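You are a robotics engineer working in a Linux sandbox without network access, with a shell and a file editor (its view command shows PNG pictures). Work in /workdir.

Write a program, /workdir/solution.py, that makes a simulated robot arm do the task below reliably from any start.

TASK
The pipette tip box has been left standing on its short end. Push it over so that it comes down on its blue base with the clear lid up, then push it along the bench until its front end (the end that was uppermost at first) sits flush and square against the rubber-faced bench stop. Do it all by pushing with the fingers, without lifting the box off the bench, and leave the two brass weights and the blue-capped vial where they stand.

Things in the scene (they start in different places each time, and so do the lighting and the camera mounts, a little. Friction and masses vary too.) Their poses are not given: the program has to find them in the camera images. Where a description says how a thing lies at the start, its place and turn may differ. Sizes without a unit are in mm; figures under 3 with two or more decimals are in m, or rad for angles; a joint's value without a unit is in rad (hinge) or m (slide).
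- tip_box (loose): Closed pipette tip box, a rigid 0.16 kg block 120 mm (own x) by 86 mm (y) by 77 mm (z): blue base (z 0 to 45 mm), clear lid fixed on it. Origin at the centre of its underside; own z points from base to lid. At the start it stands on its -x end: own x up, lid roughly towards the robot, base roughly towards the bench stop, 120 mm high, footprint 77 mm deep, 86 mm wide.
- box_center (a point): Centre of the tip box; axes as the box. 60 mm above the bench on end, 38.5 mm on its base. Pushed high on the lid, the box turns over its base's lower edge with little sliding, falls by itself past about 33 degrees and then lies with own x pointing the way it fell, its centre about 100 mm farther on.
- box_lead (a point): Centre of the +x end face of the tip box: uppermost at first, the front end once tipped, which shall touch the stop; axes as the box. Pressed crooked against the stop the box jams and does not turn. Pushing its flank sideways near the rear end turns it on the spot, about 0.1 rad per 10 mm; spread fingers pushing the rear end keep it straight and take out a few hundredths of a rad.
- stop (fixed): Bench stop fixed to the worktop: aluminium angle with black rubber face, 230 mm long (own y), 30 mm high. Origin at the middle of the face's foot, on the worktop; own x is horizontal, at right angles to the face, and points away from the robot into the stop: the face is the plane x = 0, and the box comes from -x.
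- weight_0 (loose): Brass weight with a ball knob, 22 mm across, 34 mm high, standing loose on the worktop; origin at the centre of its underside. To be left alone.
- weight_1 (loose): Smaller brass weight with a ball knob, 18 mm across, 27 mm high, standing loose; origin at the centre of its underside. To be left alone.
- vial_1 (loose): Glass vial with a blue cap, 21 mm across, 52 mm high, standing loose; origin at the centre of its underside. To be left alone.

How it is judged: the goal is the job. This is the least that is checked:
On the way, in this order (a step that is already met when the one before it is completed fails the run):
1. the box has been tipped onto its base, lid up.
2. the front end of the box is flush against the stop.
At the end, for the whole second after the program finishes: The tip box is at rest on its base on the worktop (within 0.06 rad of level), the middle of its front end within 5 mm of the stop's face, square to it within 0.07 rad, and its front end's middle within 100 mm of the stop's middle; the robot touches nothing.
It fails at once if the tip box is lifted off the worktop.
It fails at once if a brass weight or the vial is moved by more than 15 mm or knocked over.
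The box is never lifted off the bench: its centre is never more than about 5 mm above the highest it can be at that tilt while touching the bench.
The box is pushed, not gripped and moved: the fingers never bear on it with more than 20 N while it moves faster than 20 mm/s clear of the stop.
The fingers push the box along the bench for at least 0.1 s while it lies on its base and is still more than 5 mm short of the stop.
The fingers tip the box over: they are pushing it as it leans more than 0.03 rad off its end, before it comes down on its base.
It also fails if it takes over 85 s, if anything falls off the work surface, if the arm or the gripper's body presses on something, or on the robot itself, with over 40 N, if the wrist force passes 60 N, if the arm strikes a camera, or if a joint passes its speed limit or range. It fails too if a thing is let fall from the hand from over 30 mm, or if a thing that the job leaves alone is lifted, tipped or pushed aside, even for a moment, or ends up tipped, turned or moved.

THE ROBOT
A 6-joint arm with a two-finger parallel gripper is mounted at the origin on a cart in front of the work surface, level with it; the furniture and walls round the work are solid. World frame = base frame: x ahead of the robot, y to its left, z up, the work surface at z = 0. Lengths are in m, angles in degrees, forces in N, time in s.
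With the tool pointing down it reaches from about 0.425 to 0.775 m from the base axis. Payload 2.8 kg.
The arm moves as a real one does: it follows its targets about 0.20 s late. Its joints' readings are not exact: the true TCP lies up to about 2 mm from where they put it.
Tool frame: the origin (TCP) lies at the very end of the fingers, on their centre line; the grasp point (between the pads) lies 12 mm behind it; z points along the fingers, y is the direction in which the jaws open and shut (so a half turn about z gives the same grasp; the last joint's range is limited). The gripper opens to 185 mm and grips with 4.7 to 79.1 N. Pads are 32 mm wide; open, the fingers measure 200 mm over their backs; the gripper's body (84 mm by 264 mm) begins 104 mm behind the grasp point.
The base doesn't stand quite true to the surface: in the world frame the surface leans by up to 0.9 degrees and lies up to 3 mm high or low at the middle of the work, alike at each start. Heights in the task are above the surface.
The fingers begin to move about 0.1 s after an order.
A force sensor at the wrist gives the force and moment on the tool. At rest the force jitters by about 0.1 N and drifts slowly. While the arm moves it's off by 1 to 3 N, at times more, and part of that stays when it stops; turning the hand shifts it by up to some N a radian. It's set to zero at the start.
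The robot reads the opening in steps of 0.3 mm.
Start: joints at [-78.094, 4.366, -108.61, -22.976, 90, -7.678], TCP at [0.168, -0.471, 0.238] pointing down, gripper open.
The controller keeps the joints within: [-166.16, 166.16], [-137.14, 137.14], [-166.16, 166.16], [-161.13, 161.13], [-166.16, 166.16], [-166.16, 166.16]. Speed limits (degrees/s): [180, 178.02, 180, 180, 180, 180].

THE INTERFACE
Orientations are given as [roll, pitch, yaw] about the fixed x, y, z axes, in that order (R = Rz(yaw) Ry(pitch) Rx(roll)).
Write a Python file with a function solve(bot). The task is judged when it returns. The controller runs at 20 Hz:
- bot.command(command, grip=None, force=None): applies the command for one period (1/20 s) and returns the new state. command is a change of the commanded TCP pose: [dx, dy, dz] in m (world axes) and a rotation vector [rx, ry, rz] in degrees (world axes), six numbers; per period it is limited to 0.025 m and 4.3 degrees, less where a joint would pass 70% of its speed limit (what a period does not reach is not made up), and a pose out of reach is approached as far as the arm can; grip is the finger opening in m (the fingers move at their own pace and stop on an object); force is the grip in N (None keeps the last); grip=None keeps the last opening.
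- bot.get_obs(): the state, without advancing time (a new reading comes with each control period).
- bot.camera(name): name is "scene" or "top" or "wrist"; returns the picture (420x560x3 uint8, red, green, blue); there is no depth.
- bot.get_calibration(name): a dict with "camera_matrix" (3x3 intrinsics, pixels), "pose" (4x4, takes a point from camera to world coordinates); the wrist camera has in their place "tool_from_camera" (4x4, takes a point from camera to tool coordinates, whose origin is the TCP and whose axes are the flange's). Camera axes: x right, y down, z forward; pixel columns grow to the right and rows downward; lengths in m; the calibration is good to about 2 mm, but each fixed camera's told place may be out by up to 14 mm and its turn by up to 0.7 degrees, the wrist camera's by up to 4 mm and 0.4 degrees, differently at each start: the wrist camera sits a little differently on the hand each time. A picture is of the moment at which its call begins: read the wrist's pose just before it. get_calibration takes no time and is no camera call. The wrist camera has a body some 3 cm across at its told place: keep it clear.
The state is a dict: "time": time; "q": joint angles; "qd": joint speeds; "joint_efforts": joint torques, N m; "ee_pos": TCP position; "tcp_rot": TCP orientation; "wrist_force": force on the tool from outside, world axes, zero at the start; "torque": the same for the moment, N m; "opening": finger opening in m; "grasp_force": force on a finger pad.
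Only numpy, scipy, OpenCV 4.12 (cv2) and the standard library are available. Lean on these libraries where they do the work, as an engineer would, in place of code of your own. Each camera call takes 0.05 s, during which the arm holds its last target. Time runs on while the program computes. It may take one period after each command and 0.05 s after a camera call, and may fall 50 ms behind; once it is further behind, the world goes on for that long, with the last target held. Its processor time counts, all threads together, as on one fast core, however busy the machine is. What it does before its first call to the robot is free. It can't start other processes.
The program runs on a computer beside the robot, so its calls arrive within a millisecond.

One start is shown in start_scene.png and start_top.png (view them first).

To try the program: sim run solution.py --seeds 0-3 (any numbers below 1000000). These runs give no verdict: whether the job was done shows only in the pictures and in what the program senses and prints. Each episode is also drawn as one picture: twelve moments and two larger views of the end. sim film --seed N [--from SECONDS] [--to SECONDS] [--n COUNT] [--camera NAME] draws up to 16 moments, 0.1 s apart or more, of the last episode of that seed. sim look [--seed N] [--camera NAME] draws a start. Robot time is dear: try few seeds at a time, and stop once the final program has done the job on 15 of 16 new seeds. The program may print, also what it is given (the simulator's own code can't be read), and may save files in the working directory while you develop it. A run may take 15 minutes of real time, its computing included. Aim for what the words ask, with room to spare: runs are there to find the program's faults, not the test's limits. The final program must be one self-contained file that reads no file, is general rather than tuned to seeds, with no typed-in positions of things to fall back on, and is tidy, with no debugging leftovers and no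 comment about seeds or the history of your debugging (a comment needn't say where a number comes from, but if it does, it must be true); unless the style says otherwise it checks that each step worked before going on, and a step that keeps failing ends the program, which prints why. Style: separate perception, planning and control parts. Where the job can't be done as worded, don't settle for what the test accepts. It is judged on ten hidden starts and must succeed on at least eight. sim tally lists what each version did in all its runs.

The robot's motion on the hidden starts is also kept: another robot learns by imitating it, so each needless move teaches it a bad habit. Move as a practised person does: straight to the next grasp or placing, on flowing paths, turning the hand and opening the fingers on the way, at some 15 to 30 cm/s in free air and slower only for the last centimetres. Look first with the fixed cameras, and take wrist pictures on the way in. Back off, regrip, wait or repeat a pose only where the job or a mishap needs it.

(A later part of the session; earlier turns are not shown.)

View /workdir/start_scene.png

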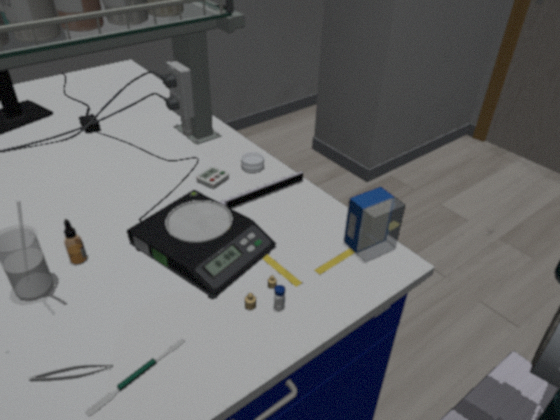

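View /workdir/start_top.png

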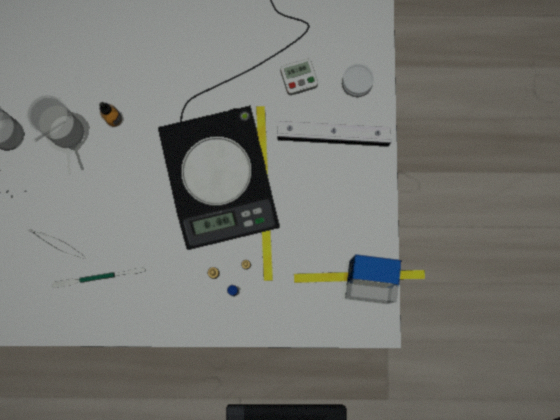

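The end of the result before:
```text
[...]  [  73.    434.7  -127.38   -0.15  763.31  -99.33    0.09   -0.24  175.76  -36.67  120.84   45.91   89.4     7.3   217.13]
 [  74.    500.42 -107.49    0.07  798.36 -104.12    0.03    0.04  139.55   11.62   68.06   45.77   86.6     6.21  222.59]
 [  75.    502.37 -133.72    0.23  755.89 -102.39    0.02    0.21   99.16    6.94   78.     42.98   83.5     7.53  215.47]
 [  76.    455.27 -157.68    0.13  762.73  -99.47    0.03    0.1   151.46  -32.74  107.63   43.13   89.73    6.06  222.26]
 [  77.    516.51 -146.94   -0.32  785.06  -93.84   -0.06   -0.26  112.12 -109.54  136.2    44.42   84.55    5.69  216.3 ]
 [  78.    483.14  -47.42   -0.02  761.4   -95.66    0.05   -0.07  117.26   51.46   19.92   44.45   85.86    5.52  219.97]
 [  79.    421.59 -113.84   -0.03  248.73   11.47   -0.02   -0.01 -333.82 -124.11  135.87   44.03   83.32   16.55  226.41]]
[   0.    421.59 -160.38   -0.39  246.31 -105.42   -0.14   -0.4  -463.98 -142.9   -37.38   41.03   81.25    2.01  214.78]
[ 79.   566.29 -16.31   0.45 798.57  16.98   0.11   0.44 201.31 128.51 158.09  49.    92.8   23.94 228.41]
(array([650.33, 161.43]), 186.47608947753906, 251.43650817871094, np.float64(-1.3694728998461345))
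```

```bash
cd /workdir; cat > dev/e1.py <<'E'
import cv2,numpy as np,pickle,time
from scipy.spatial.transform import Rotation as Ro
np.set_printoptions(precision=3,suppress=True,linewidth=200)
def solve(bot):
    log=[];pics=[]
    cal={n:bot.get_calibration(n) for n in ("scene","top","wrist")}
    def snap(tag,names=("wrist","scene","top")):
        for n in names:
            o=bot.get_obs();pics.append((tag,n,o,bot.camera(n)))
    snap('start',("top","scene"))
    K=cal['top']['camera_matrix'];P=np.array(cal['top']['pose'])
    def bp(uv,z):
        uv=np.array(uv,float).reshape(-1,2);r=(P[:3,:3]@np.linalg.inv(K)@np.c_[uv,np.ones(len(uv))].T).T
        return (P[:3,3]+r*((z-P[2,3])/r[:,2:]))[:,:2]
    im=cv2.GaussianBlur(pics[0][3],(0,0),.7).astype('f4');r,g,b=cv2.split(im)
    white=np.median(im[20:80,20:180].max(2))
    m=((b-r)>0.35*b)&(b>.3*white)
    n,l,st,_=cv2.connectedComponentsWithStats(m.astype('u1'));k=1+st[1:,4].argmax()
    (c,(w,h),a)=cv2.minAreaRect((bp(np.argwhere(l==k)[:,::-1],.12)*1000).astype('f4'));a=np.radians(a)
    if w>h:a+=np.pi/2
    a=(a+np.pi/2)%np.pi-np.pi/2;f=np.array([np.cos(a),np.sin(a)]);piv=np.array(c)/1000+.0225*f
    print(piv,a)
    o=bot.get_obs();cur=np.r_[o['ee_pos'],np.radians(o['tcp_rot'][2])]
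    def step(p,grip=None):
        nonlocal cur
        d=p-cur;o=bot.command([*d[:3],0,0,np.degrees(d[3])],grip=grip);cur=p.copy();log.append((p.copy(),o));return o
    def go(p,T,grip=None,wait=6):
        p0=cur.copy();n=int(T*20)
        for i in range(1,n+1):
            s=i/n;step(p0+(p-p0)*(s*s*(3-2*s)),grip)
        for i in range(wait):o=step(cur)
        o=bot.get_obs();print(p,o['ee_pos']-p[:3],o['tcp_rot'],o['q'],o['wrist_force'])
    P_=lambda s,z:np.r_[piv+s*f,z,a]
    go(P_(-.125,.18),2.5,.056);snap('above')
    go(P_(-.125,.1),.8);snap('pre')
    go(P_(-.125,.025),.8);snap('low')
    go(P_(-.125,.095),.8)
    go(P_(-.093,.095),.6,wait=0)
    for t in np.linspace(0,.75,24):
        step(P_(-.077*np.cos(t)+.095*np.sin(t)-.016,.077*np.sin(t)+.095*np.cos(t)))
    go(cur,.3);snap('fallen')
    go(P_(-.04,.09),.6);snap('back')
    go(P_(-.04,.02),.6);snap('down')
    go(P_(.02,.02),1);snap('push')
    pickle.dump((cal,log,pics),open('/workdir/dev/e1_%d.pkl'%(piv[0]*1000),'wb'))
E
sim run dev/e1.py --seeds 79; sim run dev/e1.py --seeds 0; ls dev pics
```

```text
seed 79: ran (14.05 s)
  peaks (forces smoothed over 0.04 s; joint_speed as a share of its limit): {'wrist_N': 2.06, 'joint_speed': 0.39}
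  printed:
    [ 0.451 -0.104] -0.0007780425124668255
    [ 0.326 -0.104  0.18  -0.001] [-0.    -0.001  0.001] [179.979  -0.037  -0.15 ] [ -29.127  -17.59  -140.279  -32.731   90.     -28.977] [-2.468  1.415  0.165]
    [ 0.326 -0.104  0.1   -0.001] [-0.    -0.     0.001] [-179.965    0.066   -0.051] [ -29.029   -0.615 -153.194  -62.505   89.999  -28.978] [-2.236  1.513 -0.103]
    [ 0.326 -0.104  0.025 -0.001] [-0.    -0.     0.001] [-179.949    0.09    -0.049] [ -29.028   30.666 -162.182 -102.744   90.001  -28.979] [-2.336  1.394 -0.153]
    [ 0.326 -0.104  0.095 -0.001] [-0.002  0.    -0.001] [-179.909    0.164   -0.053] [ -29.03     1.571 -154.424  -65.808   90.     -28.977] [-2.436  1.738  0.05 ]
    [ 0.358 -0.104  0.095 -0.001] [-0.008 -0.001  0.001] [179.983  -0.029   0.011] [ -27.172    4.482 -150.206  -64.722   89.999  -27.183] [-2.144  1.668  0.463]
    [ 0.444 -0.104  0.122 -0.001] [-0.    -0.     0.001] [179.998  -0.008  -0.048] [ -21.713   10.718 -131.283  -52.008   90.001  -21.665] [-2.505  1.743  0.09 ]
    [ 0.411 -0.104  0.09  -0.001] [0.001 0.    0.001] [-179.998    0.002    0.012] [ -23.204   12.948 -140.005  -62.95    90.002  -23.216] [-2.238  1.542 -0.02 ]
    [ 0.411 -0.104  0.02  -0.001] [-0.    -0.     0.002] [-179.972    0.065   -0.063] [ -23.347   30.254 -144.864  -85.047   90.     -23.284] [-2.189  1.727  0.132]
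    [ 0.471 -0.104  0.02  -0.001] [-0.    -0.     0.001] [-179.999    0.007   -0.04 ] [ -20.503   32.813 -132.97   -75.777   89.998  -20.463] [-3.927  1.639  0.528]
seed 79 drawn, picture: /workdir/pics/film_3_79.png
1 run
seed 0: stopped at 10.62 s: the force at the wrist passed 60 N (10.62 s)
  peaks (forces smoothed over 0.04 s; joint_speed as a share of its limit): {'wrist_N': 77.49, 'joint_speed': 0.24}
  printed:
    [ 0.529 -0.01 ] 0.3171636772532387
    [ 0.41  -0.049  0.18   0.317] [-0.001 -0.001  0.001] [-179.993    0.01    18.041] [ -16.258   -4.398 -131.135  -36.724   90.     -34.299] [-6.129 -4.214 -0.04 ]
    [ 0.41  -0.049  0.1    0.317] [ 0.001 -0.001  0.002] [179.934  -0.098  18.165] [ -16.16     9.271 -141.084  -60.473   90.001  -34.325] [-6.371 -3.986 -0.056]
    [ 0.41  -0.049  0.025  0.317] [ 0.    -0.001  0.001] [-179.989    0.015   18.17 ] [ -16.158   28.661 -147.059  -85.702   90.001  -34.328] [-6.418 -3.842 -0.264]
    [ 0.41  -0.049  0.095  0.317] [-0.001  0.    -0.001] [-179.912    0.128   18.199] [ -16.128   10.815 -142.116  -62.775   90.001  -34.327] [-6.217 -4.104 -0.11 ]
    [ 0.44  -0.039  0.095  0.317] [-0.007 -0.003  0.001] [179.97   -0.048  18.226] [ -14.351   13.072 -137.832  -60.961   90.     -32.577] [-6.229 -3.892 -0.512]
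    [ 0.521 -0.012  0.122  0.317] [-0.    -0.001  0.001] [179.998  -0.004  18.162] [  -8.753   18.957 -118.754  -47.715   90.     -26.915] [-6.436 -4.269 -0.055]
    [ 0.491 -0.022  0.09   0.317] [0.001 0.    0.001] [180.     -0.002  18.212] [ -10.354   20.244 -127.217  -57.463   90.001  -28.567] [-6.234 -4.07   0.115]
seed 0 drawn, picture: /workdir/pics/film_4_0.png
1 run
dev:
S.png
T.png
a.png
cap.py
cap_1799213337080.pkl
cap_1799213337117.pkl
dist.py
e1.py
e1_451.pkl
top

pics:
film_3_79.png
film_4_0.png
```

View /workdir/pics/film_3_79.png

View /workdir/pics/film_4_0.png

```bash
cd /workdir; python3 -c "
import cv2,numpy as np,pickle
cal,log,pics=pickle.load(open('dev/e1_451.pkl','rb'))
L=[p[3][:,:,::-1] for p in pics[2:]]
cv2.imwrite('dev/a.png',np.vstack([np.hstack(L[i*3:i*3+3]) for i in range(3)]))
cv2.imwrite('dev/b.png',np.vstack([np.hstack(L[i*3:i*3+3]) for i in range(3,7)]))
np.set_printoptions(precision=4,suppress=True,linewidth=200)
for p,o in log[:60:2]+log[-30:]: print(round(o['time'],2),p,o['ee_pos'],o['wrist_force'].round(1),o['opening'])
"
```

View /workdir/dev/a.png

View /workdir/dev/b.png

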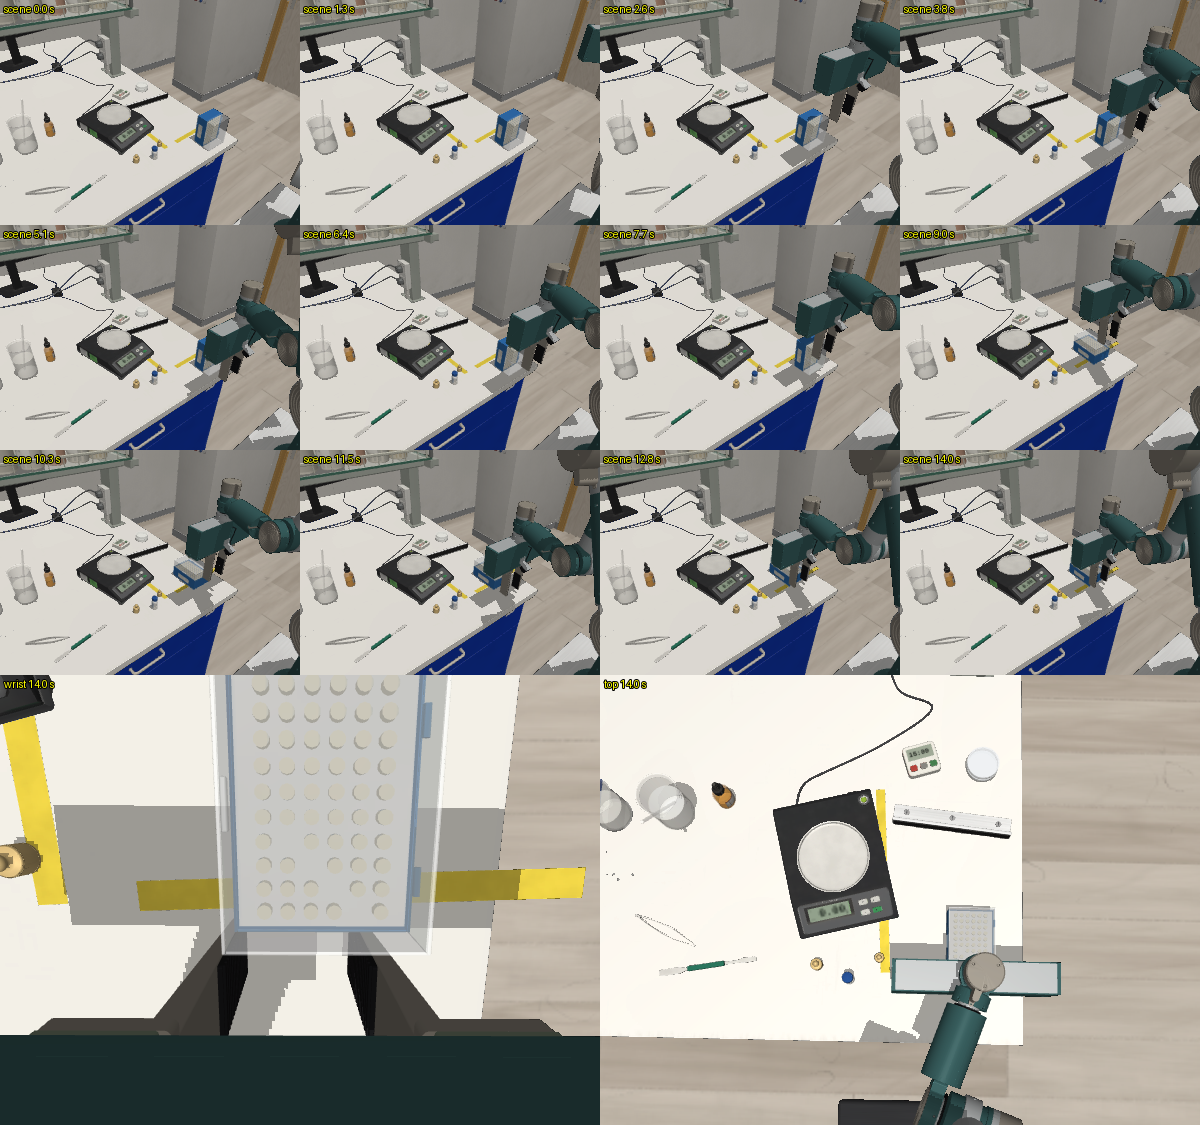

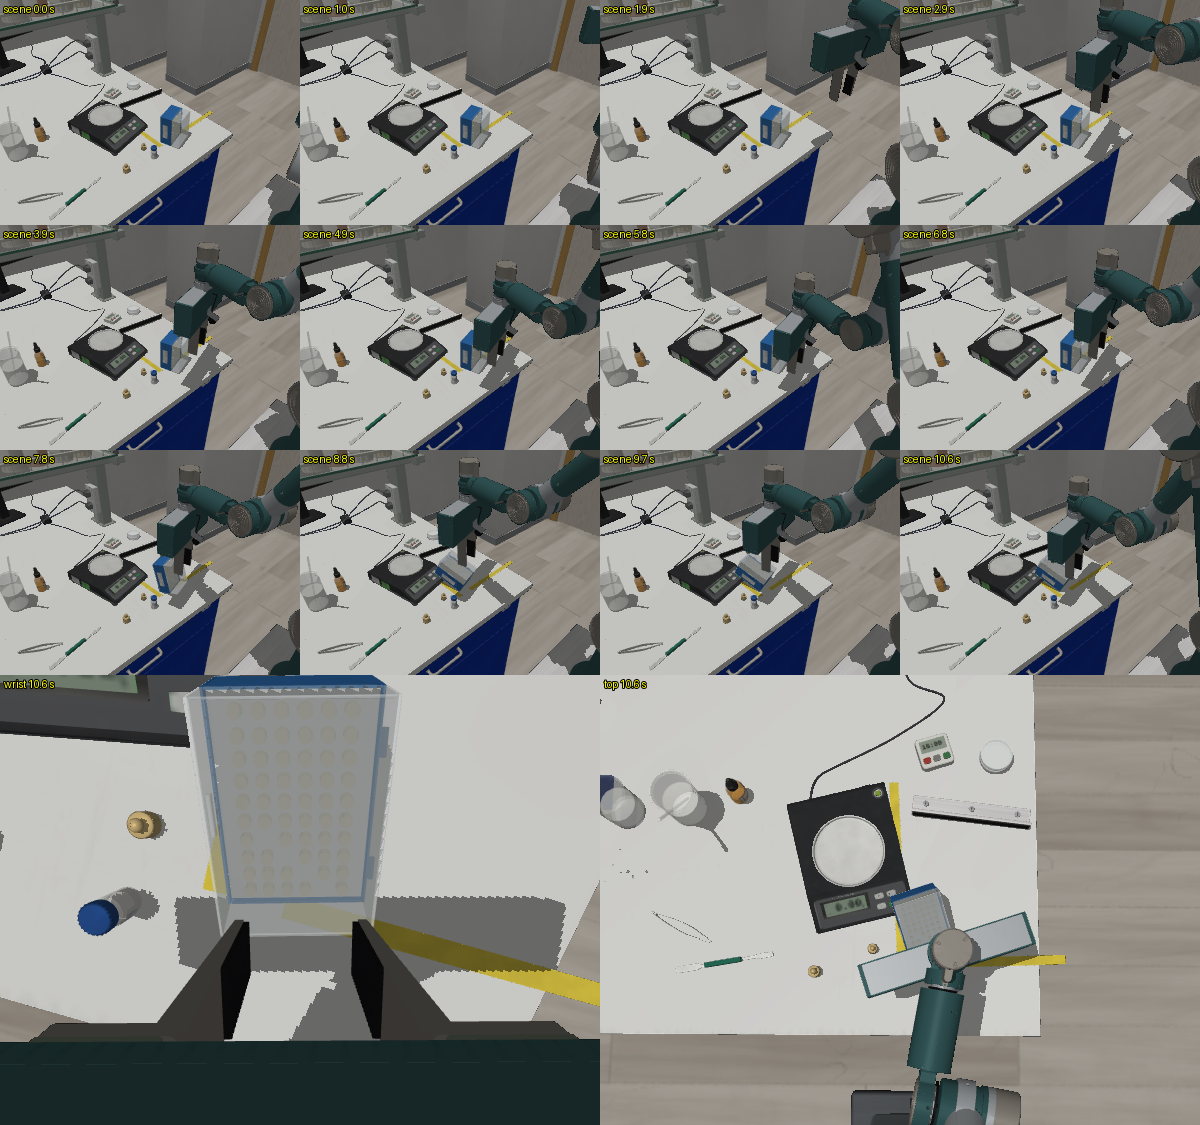

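```text
0.15 [ 0.1677 -0.4702  0.2376 -1.2276] [ 0.1675 -0.4706  0.2377] [-0.1 -0.  -0. ] 0.184704
0.25 [ 0.1692 -0.4668  0.2371 -1.2163] [ 0.1675 -0.4706  0.2377] [0.  0.1 0.1] 0.180648
0.35 [ 0.172  -0.4603  0.2361 -1.1946] [ 0.1677 -0.4705  0.2383] [-0.1 -0.4  0.3] 0.164112
0.45 [ 0.176  -0.4511  0.2346 -1.1635] [ 0.1695 -0.4672  0.2387] [-0.8 -0.1  0.8] 0.145704
0.55 [ 0.1811 -0.4392  0.2328 -1.124 ] [ 0.1726 -0.4595  0.2371] [-0.4 -0.1  0.1] 0.12698399999999999
0.65 [ 0.1872 -0.4252  0.2305 -1.0768] [ 0.177  -0.4494  0.2353] [-0.1  0.6  0.2] 0.108264
0.75 [ 0.1941 -0.4092  0.228  -1.0231] [ 0.1825 -0.4372  0.2334] [-0.7 -0.1  0.6] 0.08923199999999999
0.85 [ 0.2018 -0.3914  0.2252 -0.9637] [ 0.1887 -0.4231  0.2313] [-0.4  0.3  0.4] 0.070512
0.95 [ 0.2101 -0.3723  0.2222 -0.8996] [ 0.1958 -0.4071  0.2289] [-0.1 -0.   0.5] 0.058032
1.05 [ 0.2188 -0.3521  0.219  -0.8317] [ 0.2035 -0.3894  0.2261] [-1.5  1.   1. ] 0.05616
1.15 [ 0.228  -0.331   0.2157 -0.761 ] [ 0.2119 -0.3703  0.2232] [-0.3  0.8  0.4] 0.05616
1.25 [ 0.2374 -0.3093  0.2123 -0.6884] [ 0.2207 -0.3502  0.2201] [-0.4  0.6  0.6] 0.055848
1.35 [ 0.2469 -0.2874  0.2088 -0.6149] [ 0.2298 -0.3292  0.2168] [-0.5  0.4  0.4] 0.055848
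1.45 [ 0.2564 -0.2654  0.2054 -0.5414] [ 0.2392 -0.3077  0.2134] [-0.8  1.  -0.3] 0.055848
1.55 [ 0.2657 -0.2438  0.202  -0.4688] [ 0.2487 -0.2859  0.2099] [-0.6  1.1  0.6] 0.055848
1.65 [ 0.2749 -0.2227  0.1987 -0.3981] [ 0.2581 -0.2642  0.2065] [-0.7  1.5  1. ] 0.055848
1.75 [ 0.2837 -0.2024  0.1955 -0.3302] [ 0.2674 -0.2427  0.2031] [-1.   1.3  0.2] 0.055848
1.85 [ 0.2919 -0.1833  0.1925 -0.2661] [ 0.2764 -0.2219  0.1998] [-1.3  1.5  0.9] 0.055848
1.95 [ 0.2996 -0.1656  0.1897 -0.2067] [ 0.285  -0.2019  0.1966] [-1.3  1.2  0.3] 0.055848
2.05 [ 0.3066 -0.1496  0.1871 -0.153 ] [ 0.293  -0.183   0.1936] [-1.3  1.4  0. ] 0.055848
2.15 [ 0.3126 -0.1355  0.1849 -0.1058] [ 0.3005 -0.1656  0.1908] [-0.9  2.4  0.1] 0.055848
2.25 [ 0.3178 -0.1237  0.1831 -0.0663] [ 0.3071 -0.1498  0.1884] [-1.6  0.9 -0.2] 0.055848
2.35 [ 0.3218 -0.1144  0.1816 -0.0352] [ 0.3131 -0.1362  0.1872] [-2.3  1.   0. ] 0.055848
2.45 [ 0.3246 -0.1079  0.1806 -0.0135] [ 0.3181 -0.1247  0.186 ] [-2.8  1.3  0.1] 0.055848
2.55 [ 0.326  -0.1046  0.1801 -0.0022] [ 0.3218 -0.1158  0.1845] [-2.3  1.4  0.4] 0.055848
2.65 [ 0.3262 -0.1041  0.18   -0.0008] [ 0.3243 -0.1097  0.1829] [-1.9  1.5 -0. ] 0.055848
2.75 [ 0.3262 -0.1041  0.18   -0.0008] [ 0.3255 -0.1066  0.1818] [-2.2  1.6  0.2] 0.055848
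2.85 [ 0.3262 -0.1041  0.18   -0.0008] [ 0.326  -0.1055  0.1813] [-2.3  1.4 -0.1] 0.055848
3.1 [ 0.3262 -0.1041  0.1791 -0.0008] [ 0.3263 -0.1049  0.1809] [-2.3  1.4  0.1] 0.055848
3.2 [ 0.3262 -0.1041  0.1726 -0.0008] [ 0.3266 -0.1049  0.1807] [-2.4  1.3  0.5] 0.055848
11.0 [ 0.4112 -0.1042  0.02   -0.0008] [ 0.4101 -0.1042  0.0238] [-2.4  1.9 -0.4] 0.055848
11.05 [ 0.4112 -0.1042  0.02   -0.0008] [ 0.4102 -0.1043  0.0221] [-2.4  1.8 -0.7] 0.055848
11.1 [ 0.4112 -0.1042  0.02   -0.0008] [ 0.4106 -0.1045  0.0216] [-2.3  1.5 -0.3] 0.055848
11.15 [ 0.4112 -0.1042  0.02   -0.0008] [ 0.4111 -0.1047  0.0215] [-2.2  1.7  0.1] 0.055848
11.35 [ 0.4117 -0.1042  0.02   -0.0008] [ 0.4118 -0.1049  0.0216] [-2.3  1.7  0.4] 0.055848
11.4 [ 0.4129 -0.1042  0.02   -0.0008] [ 0.4117 -0.1049  0.0215] [-2.2  1.5  0.2] 0.055848
11.45 [ 0.4149 -0.1042  0.02   -0.0008] [ 0.4116 -0.1049  0.0213] [-2.3  1.7  0.3] 0.055848
11.5 [ 0.4175 -0.1042  0.02   -0.0008] [ 0.4115 -0.1049  0.0211] [-2.2  1.6  0.1] 0.055848
11.55 [ 0.4206 -0.1042  0.02   -0.0008] [ 0.4115 -0.1049  0.0208] [-2.6  1.9  0.7] 0.055848
11.6 [ 0.4242 -0.1042  0.02   -0.0008] [ 0.4124 -0.1052  0.0205] [-3.   1.8 -0. ] 0.055848
11.65 [ 0.4281 -0.1042  0.02   -0.0008] [ 0.4145 -0.1055  0.0204] [-3.   1.6 -0.2] 0.055848
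11.7 [ 0.4323 -0.1042  0.02   -0.0008] [ 0.4177 -0.1057  0.0205] [-3.   2.   0.1] 0.055848
11.75 [ 0.4367 -0.1042  0.02   -0.0008] [ 0.4213 -0.1059  0.0206] [-2.4  1.4  0. ] 0.055848
11.8 [ 0.4412 -0.1042  0.02   -0.0008] [ 0.4252 -0.1058  0.0207] [-2.3  1.   0.4] 0.055848
11.85 [ 0.4457 -0.1042  0.02   -0.0008] [ 0.4294 -0.1056  0.0208] [-2.9  1.1  0. ] 0.055848
11.9 [ 0.4501 -0.1042  0.02   -0.0008] [ 0.4337 -0.1055  0.0208] [-3.   1.4  0. ] 0.055848
11.95 [ 0.4543 -0.1042  0.02   -0.0008] [ 0.438  -0.1053  0.0208] [-2.9  1.6  0. ] 0.055848
12.0 [ 0.4583 -0.1043  0.02   -0.0008] [ 0.4424 -0.1052  0.0208] [-2.2  0.9 -0.6] 0.055848
12.05 [ 0.4618 -0.1043  0.02   -0.0008] [ 0.4467 -0.105   0.0208] [-5.2  1.7  0.9] 0.055848
12.1 [ 0.465  -0.1043  0.02   -0.0008] [ 0.4509 -0.1049  0.0207] [-3.9  1.5  0.7] 0.055848
12.15 [ 0.4676 -0.1043  0.02   -0.0008] [ 0.4549 -0.1049  0.0207] [-3.6  1.9  0.8] 0.055848
12.2 [ 0.4695 -0.1043  0.02   -0.0008] [ 0.4586 -0.1048  0.0207] [-3.5  1.2  0.7] 0.055848
12.25 [ 0.4708 -0.1043  0.02   -0.0008] [ 0.4619 -0.1048  0.0207] [-3.3  1.5  0.3] 0.055848
12.3 [ 0.4712 -0.1043  0.02   -0.0008] [ 0.4648 -0.1048  0.0208] [-3.1  1.8 -0.1] 0.055848
12.35 [ 0.4712 -0.1043  0.02   -0.0008] [ 0.467  -0.1048  0.0207] [-2.8  1.9 -0.1] 0.055848
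12.4 [ 0.4712 -0.1043  0.02   -0.0008] [ 0.4687 -0.1048  0.0208] [-2.8  1.7 -0. ] 0.055848
12.45 [ 0.4712 -0.1043  0.02   -0.0008] [ 0.4697 -0.1047  0.0207] [-3.2  1.8  0.1] 0.055848
12.5 [ 0.4712 -0.1043  0.02   -0.0008] [ 0.4703 -0.1047  0.0207] [-3.7  1.7  0.4] 0.055848
12.55 [ 0.4712 -0.1043  0.02   -0.0008] [ 0.4706 -0.1047  0.0208] [-3.9  1.6  0.8] 0.055848
12.6 [ 0.4712 -0.1043  0.02   -0.0008] [ 0.4708 -0.1047  0.0208] [-3.9  1.6  0.5] 0.055848
```

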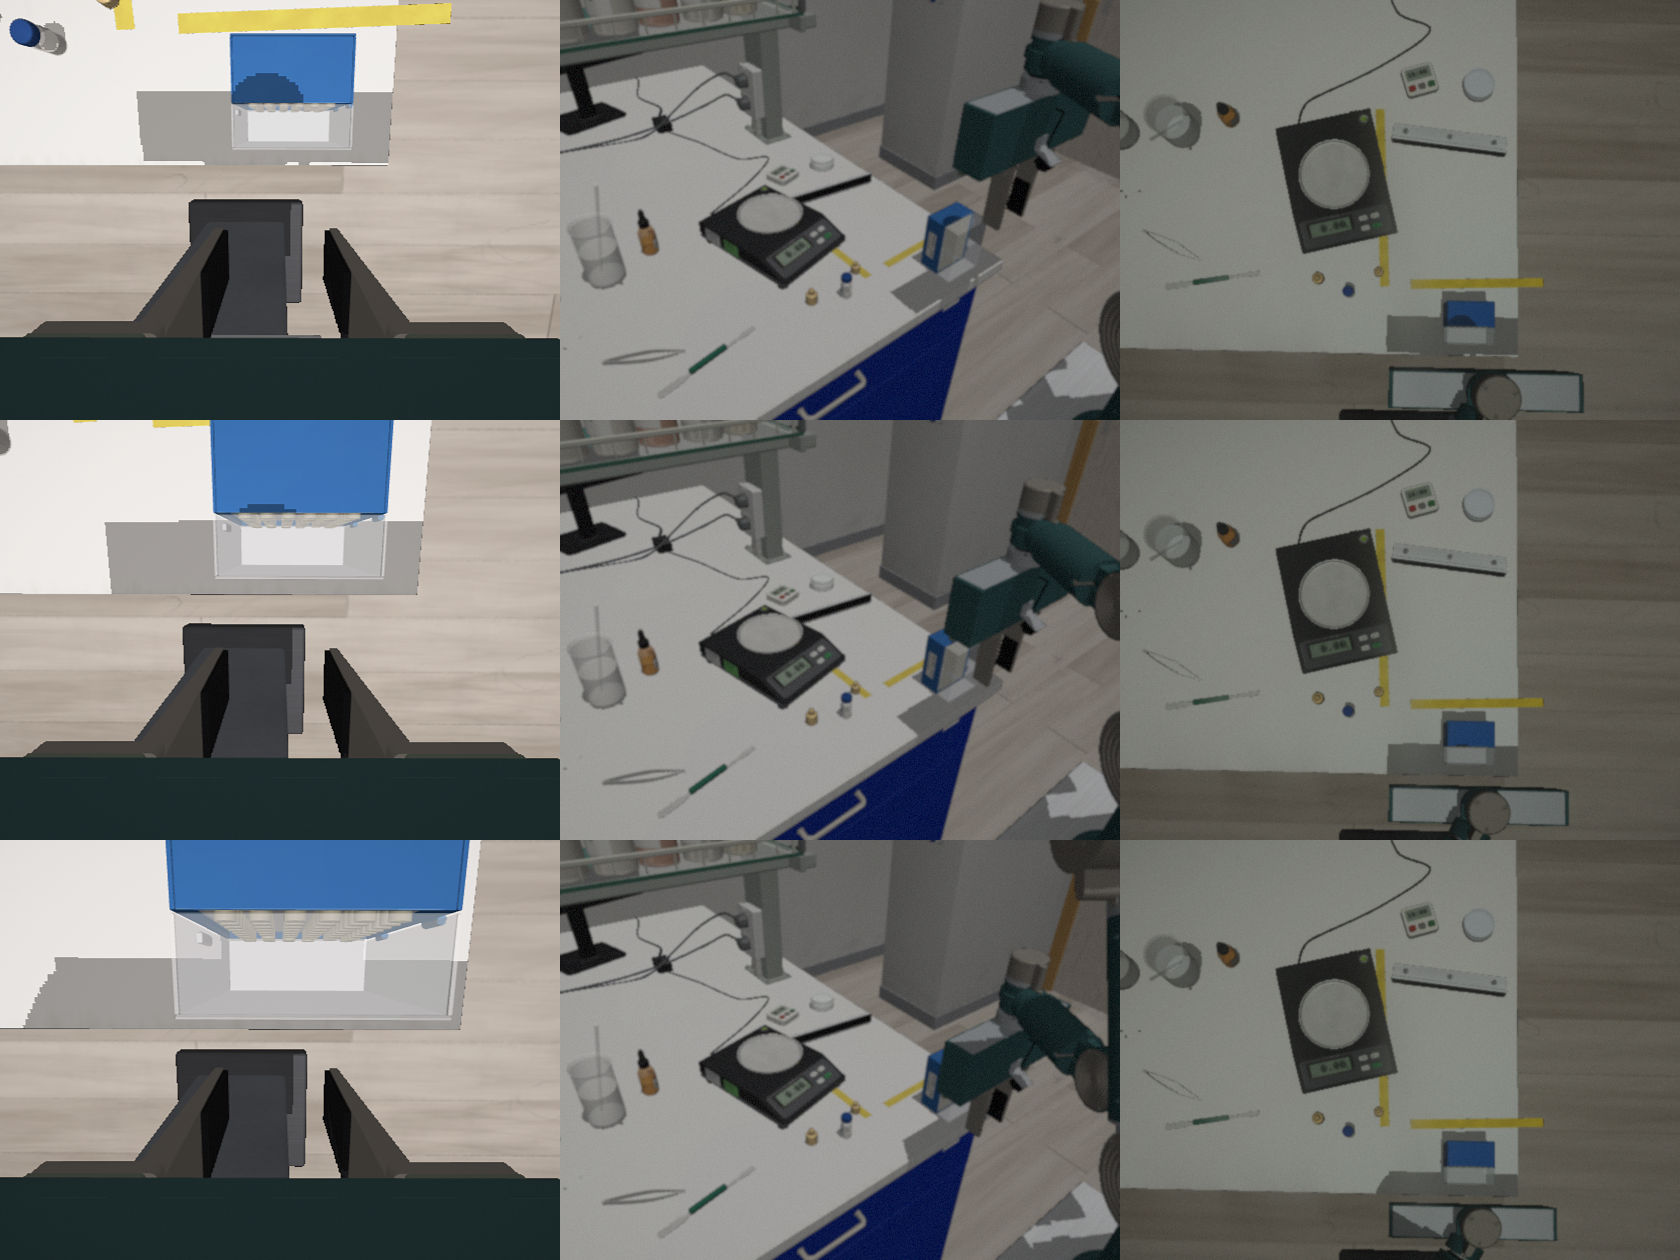

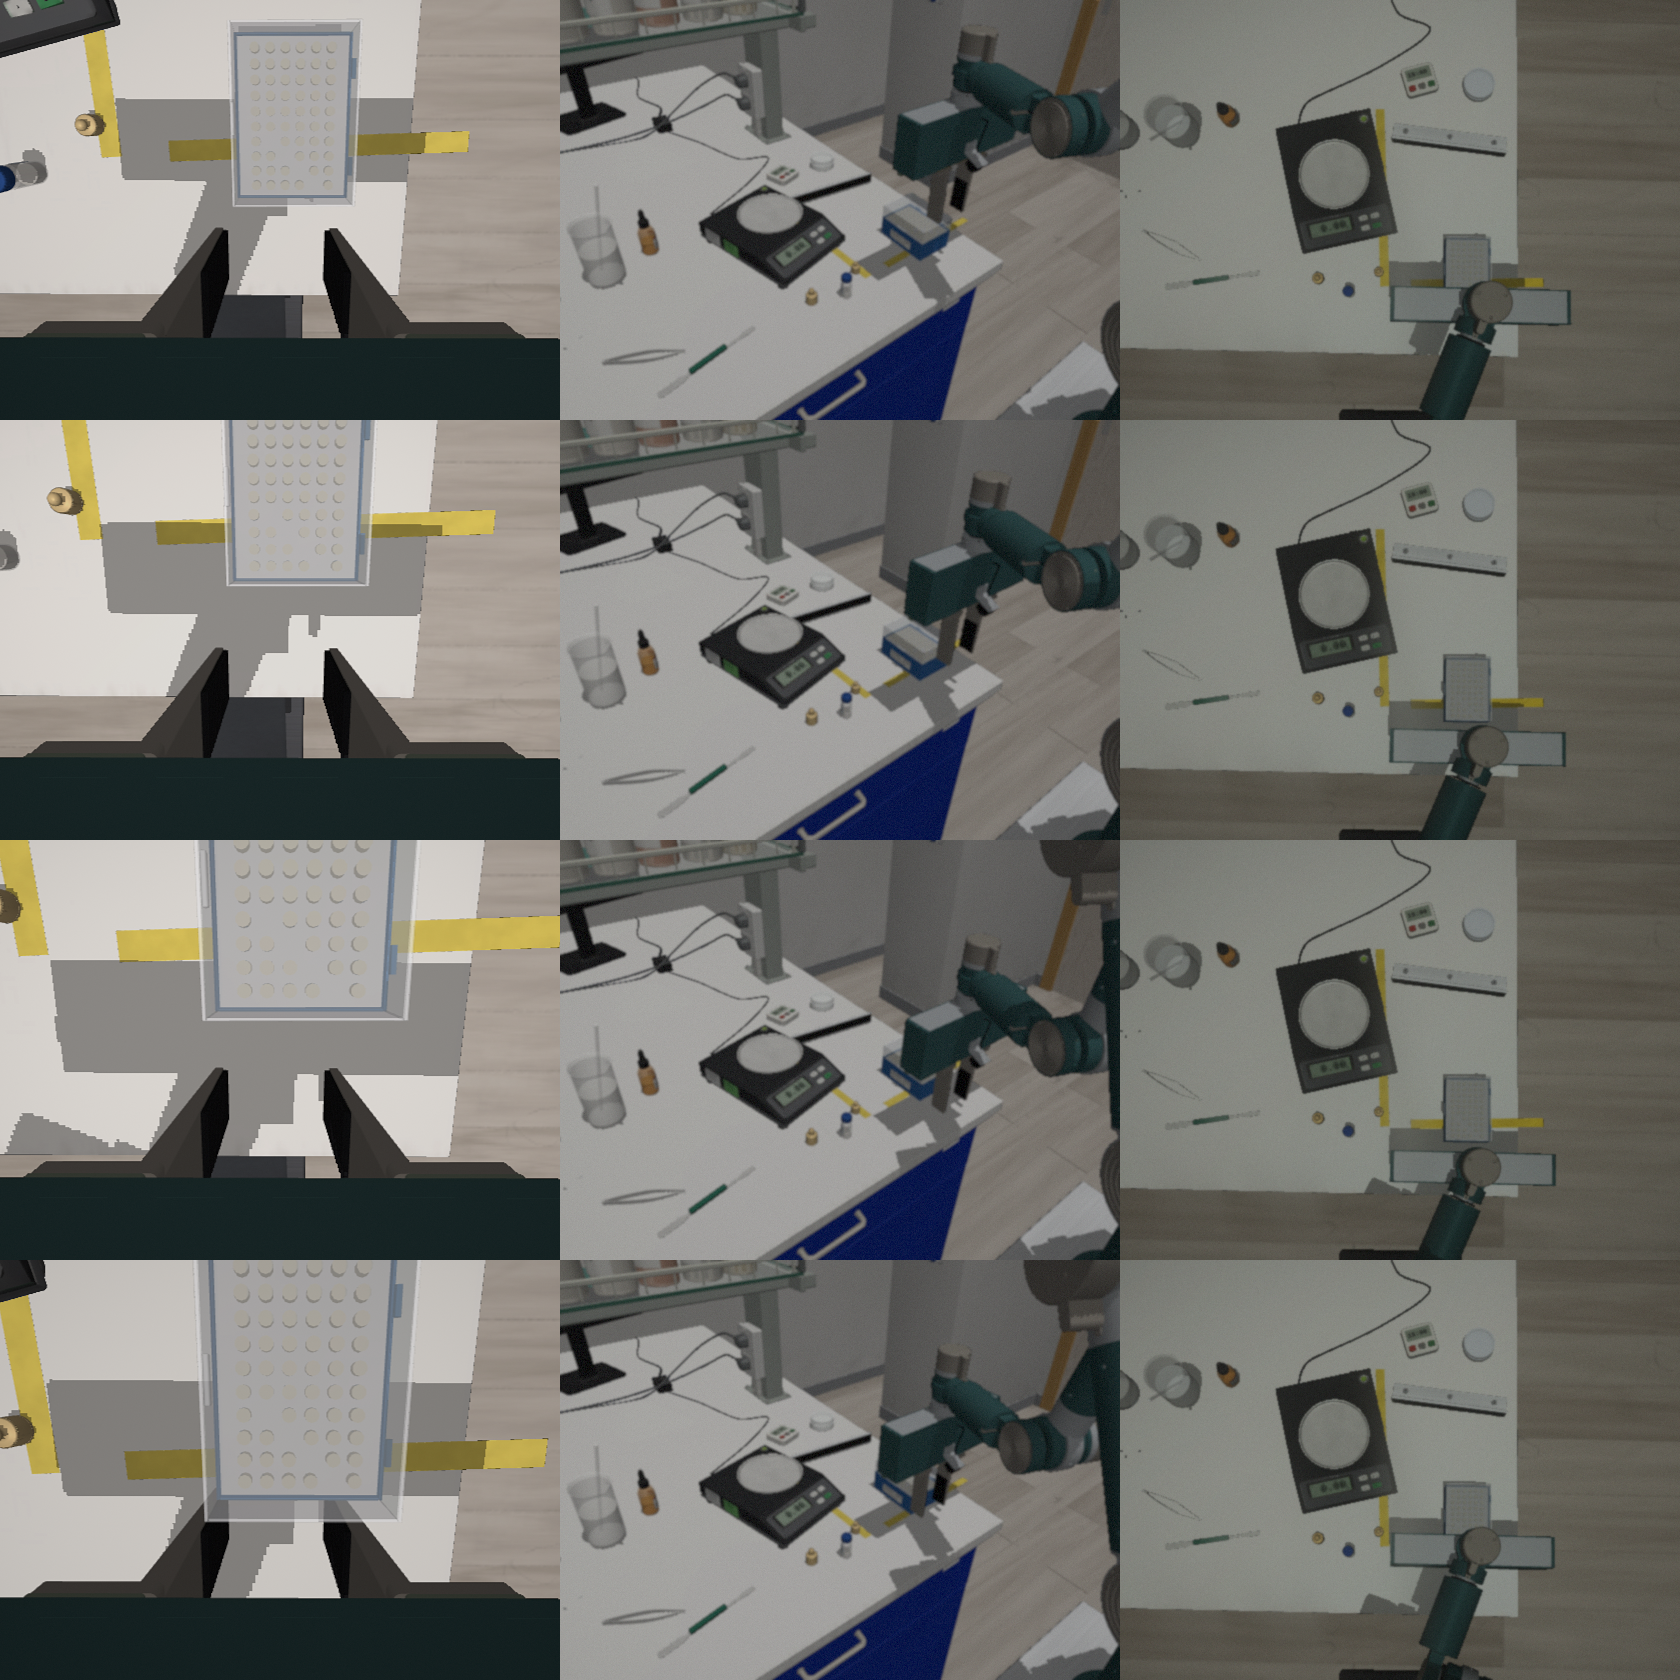

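```bash
cd /workdir; cat > dev/perc.py <<'E'
"""Tip the pipette tip box onto its base and push it flush against the bench stop.

A planar pose is an array (x, y, heading). The box's pose is that of its centre, and its
heading is the way it falls when tipped, which is also the way its front end then faces.
"""
from collections import namedtuple

import cv2
import numpy as np
from scipy.optimize import least_squares
from scipy.spatial.transform import Rotation

cv2.setNumThreads(1)

BOX_LENGTH, BOX_WIDTH, BOX_HEIGHT, BASE_HEIGHT = 0.120, 0.086, 0.077, 0.045
STOP_LENGTH, STOP_HEIGHT = 0.230, 0.030

# depth: size along the heading; blue: lowest and highest corner of the blue base, measured
# from the middle of the footprint; blueness: least (blue - red) / blue of the base's pixels.
Stance = namedtuple("Stance", "depth blue blueness")
ON_END = Stance(BOX_HEIGHT, ((BOX_HEIGHT / 2 - BASE_HEIGHT, -BOX_WIDTH / 2, 0.0),
                             (BOX_HEIGHT / 2, BOX_WIDTH / 2, BOX_LENGTH)), 0.40)
ON_BASE = Stance(BOX_LENGTH, ((-BOX_LENGTH / 2, -BOX_WIDTH / 2, 0.0),
                              (BOX_LENGTH / 2, BOX_WIDTH / 2, BASE_HEIGHT)), 0.13)

# stop: pose of the middle of its face; bench: outline; obstacles: list of outlines.
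Layout = namedtuple("Layout", "stop bench obstacles")


class StepFailed(Exception):
    """A step of the job did not work."""


def place(pose, points):
    """Points (..., 2) given in the frame of a planar pose (..., 3), in the world frame."""
    pose, points = np.asarray(pose, float), np.asarray(points, float)
    c, s = np.cos(pose[..., 2]), np.sin(pose[..., 2])
    return np.stack([pose[..., 0] + c * points[..., 0] - s * points[..., 1],
                     pose[..., 1] + s * points[..., 0] + c * points[..., 1]], -1)


def local(pose, points):
    """World points (..., 2) in the frame of a planar pose (..., 3)."""
    pose = np.asarray(pose, float)
    return place(pose * (0, 0, -1), np.asarray(points) - pose[..., :2])


def ahead(pose, distance):
    """The planar pose moved along its own heading."""
    pose = np.asarray(pose, float)
    step = np.stack([np.cos(pose[..., 2]), np.sin(pose[..., 2]), 0 * pose[..., 2]], -1)
    return pose + np.asarray(distance)[..., None] * step


# ---------------------------------------------------------------- perception

class View:
    """A picture together with the place from which it was taken."""

    def __init__(self, image, intrinsics, pose):
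        self.image, self.intrinsics, self.pose = image, np.asarray(intrinsics), np.asarray(pose)

    def project(self, points):
        rays = (points - self.pose[:3, 3]) @ self.pose[:3, :3] @ self.intrinsics.T
        return rays[:, :2] / rays[:, 2:]

    def on_plane(self, pixels, height):
        """World (x, y) of the pixels, taken to lie at the given height."""
        pixels = np.reshape(pixels, (-1, 2))
        rays = np.c_[pixels, np.ones(len(pixels))] @ np.linalg.inv(self.intrinsics).T @ self.pose[:3, :3].T
        return self.pose[:2, 3] + rays[:, :2] * (height - self.pose[2, 3]) / rays[:, 2:]


def take_view(bot, name):
    calibration, state = bot.get_calibration(name), bot.get_obs()
    if name == "wrist":
        tool = np.eye(4)
        tool[:3, :3] = Rotation.from_euler("xyz", state["tcp_rot"], degrees=True).as_matrix()
        tool[:3, 3] = state["ee_pos"]
        pose = tool @ calibration["tool_from_camera"]
    else:
        pose = calibration["pose"]
    return View(bot.camera(name), calibration["camera_matrix"], pose)


def blobs(mask, min_area):
    """Outlines of the mask's blobs in pixels, largest first."""
    outlines, _ = cv2.findContours(mask.astype(np.uint8), cv2.RETR_LIST, cv2.CHAIN_APPROX_NONE)
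    outlines = sorted(outlines, key=cv2.contourArea, reverse=True)
    return [o[:, 0] for o in outlines if cv2.contourArea(o) >= min_area]


def hull(points):
    return cv2.convexHull(np.asarray(points, np.float32))[:, 0]


def rectangle(points):
    """Pose (heading along the short side, away from the robot), short and long side."""
    centre, sides, angle = cv2.minAreaRect((points * 1000).astype(np.float32))
    heading = np.radians(angle) + (np.pi / 2 if sides[0] > sides[1] else 0)
    pose = np.array([centre[0] / 1000, centre[1] / 1000, (heading + np.pi / 2) % np.pi - np.pi / 2])
    return pose, min(sides) / 1000, max(sides) / 1000


def white_balanced(image, reference):
    """The picture scaled so that the reference pixels' median is (1, 1, 1)."""
    return image.astype(np.float32) / np.median(image[reference][::7], axis=0).astype(np.float32)


def blue_mask(colours, blueness):
    red, green, blue = cv2.split(colours)
    return (blue - red > blueness * blue) & (blue > green) & (blue > 0.2)


def fit_base(view, pixels, guess, stance, free_height):
    """Fit the blue base's visible edges to outline pixels: pose, height offset, share that fits."""
    low, high = np.array(stance.blue)
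    bits = np.array([[i >> axis & 1 for axis in range(3)] for i in range(8)])
    corners = np.where(bits, high, low)
    eye = np.r_[local(guess, view.pose[:2, 3]), view.pose[2, 3]]
    faces_eye = np.where(bits, eye > high, eye < low)
    edges = np.array([(i, i | 1 << axis) for i in range(8) for axis in range(3)
                      if not bits[i, axis] and np.delete(faces_eye[i], axis).any()])

    def misfit(p):
        image = view.project(np.c_[place(p[:3], corners[:, :2]), corners[:, 2] + free_height * p[3]])
        start, along = image[edges[:, 0]], image[edges[:, 1]] - image[edges[:, 0]]
        offset = pixels[:, None] - start
        share = np.clip((offset * along).sum(-1) / (along ** 2).sum(-1), 0, 1)
        return np.linalg.norm(offset - share[..., None] * along, axis=-1).min(1)

    p = np.r_[guess, 0.0]
    for loss, scale in (("soft_l1", 4.0), ("cauchy", 1.0)):
        fit = least_squares(misfit, p, loss=loss, f_scale=scale, x_scale=(1, 1, 20, 3),
                            max_nfev=20, ftol=1e-3)
        p = fit.x
    return p[:3], p[3], np.mean(fit.fun < 2.0)


def measure_box(view, guess, stance):
    """The box's pose in a wrist picture, or None if it isn't near the guess in that stance."""
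    rows, columns = view.image.shape[:2]
    grey = view.image[::4, ::4].min(2)
    colours = white_balanced(view.image, view.image.min(2) >= np.percentile(grey, 75))
    joined = cv2.dilate(blue_mask(colours, stance.blueness).astype(np.uint8), np.ones((3, 3), np.uint8))
    outlines = [o for o in blobs(joined, 60) if np.ptp(o, axis=0).max() > 75]
    if not outlines:
        return None
    pixels = np.vstack(outlines)
    outline = hull(pixels)
    on_hull = [cv2.pointPolygonTest(outline, (float(u), float(v)), True) < 8 for u, v in pixels[::5]]
    pixels = pixels[::5][on_hull]
    pixels = pixels[((pixels > 2) & (pixels < (columns - 3, rows - 3))).all(1)]
    if len(pixels) < 30:
        return None
    pose, height, share = fit_base(view, pixels.astype(float), guess, stance, True)
    print('   fit', pose, round(height, 4), round(share, 2), len(pixels))
    return pose if share > 0.6 and abs(height) < 0.015 else None
E
cat > dev/t1.py <<'E'
import sys,pickle,time;sys.path.insert(0,'dev')
from perc import *
np.set_printoptions(precision=4,suppress=True)
cal,log,pics=pickle.load(open('dev/e1_451.pkl','rb'))
def V(n,o,im):
    if n=='wrist':
        T=np.eye(4);T[:3,:3]=Rotation.from_euler('xyz',o['tcp_rot'],degrees=True).as_matrix();T[:3,3]=o['ee_pos']
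        return View(im,cal[n]['camera_matrix'],T@cal[n]['tool_from_camera'])
    return View(im,cal[n]['camera_matrix'],cal[n]['pose'])
M=[]
for tag,n,o,im in pics:
    if n!='wrist':continue
    st=ON_END if tag in('above','pre','low') else ON_BASE
    g=np.array([.4125,-.104,0.05]) if st is ON_END else np.array([.511+.03*(tag=='push'),-.104,0.05])
    t=time.time();print(tag,measure_box(V(n,o,im),g,st),time.time()-t,o['ee_pos'])
    c=white_balanced(im,im.min(2)>=np.percentile(im.min(2),75));m=im[:,:,::-1].copy();m[blue_mask(c,st.blueness)]=(0,0,255);M.append(m)
    if tag=='push': print(im[150,205:230],im[232:245,300])
cv2.imwrite('dev/a.png',np.vstack([np.hstack(M[:3]),np.hstack([M[3],M[5],M[6]])]))
E
python3 dev/t1.py
```

View /workdir/dev/a.png

```text
   fit [ 0.4189 -0.1167 -0.0031] -0.0011 1.0 78
above [ 0.4189 -0.1167 -0.0031] 0.027137041091918945 [ 0.3261 -0.1052  0.1811]
   fit [ 0.4287 -0.1168 -0.0083] -0.0014 0.73 71
pre [ 0.4287 -0.1168 -0.0083] 0.019400358200073242 [ 0.3261 -0.1046  0.1013]
   fit [ 0.4214 -0.1141 -0.0012] 0.1003 0.52 86
low None 0.02651190757751465 [ 0.326  -0.1045  0.026 ]
   fit [ 0.5204 -0.1173 -0.0016] -0.0027 0.54 197
fallen None 0.020013809204101562 [ 0.4436 -0.1047  0.1229]
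   fit [ 0.4579 -0.0916 -0.0049] 0.1177 0.49 92
back None 0.0245211124420166 [ 0.4124 -0.1041  0.0915]
   fit [ 0.4537 -0.1127  0.1247] 0.0371 0.22 112
down None 0.02214217185974121 [ 0.4111 -0.1047  0.0215]
   fit [ 0.5434 -0.1172 -0.0032] -0.0011 0.55 209
push None 0.02373957633972168 [ 0.4708 -0.1047  0.0208]
[[136 133 134]
 [136 134 134]
 [137 135 135]
 [137 135 135]
 [137 135 135]
 [137 135 135]
 [137 135 135]
 [139 136 136]
 [123 126 130]
 [106 114 125]
 [105 116 130]
 [106 115 128]
 [ 99 109 122]
 [140 143 148]
 [165 164 166]
 [164 163 164]
 [166 164 164]
 [166 164 164]
 [166 164 164]
 [166 165 165]
 [166 165 164]
 [166 165 164]
 [166 165 164]
 [166 165 164]
 [166 164 164]] [[167 164 164]
 [168 166 165]
 [155 155 157]
 [108 118 131]
 [102 113 128]
 [104 114 128]
 [107 124 144]
 [104 115 127]
 [146 148 149]
 [164 162 160]
 [164 162 160]
 [163 161 160]
 [164 162 162]]
```

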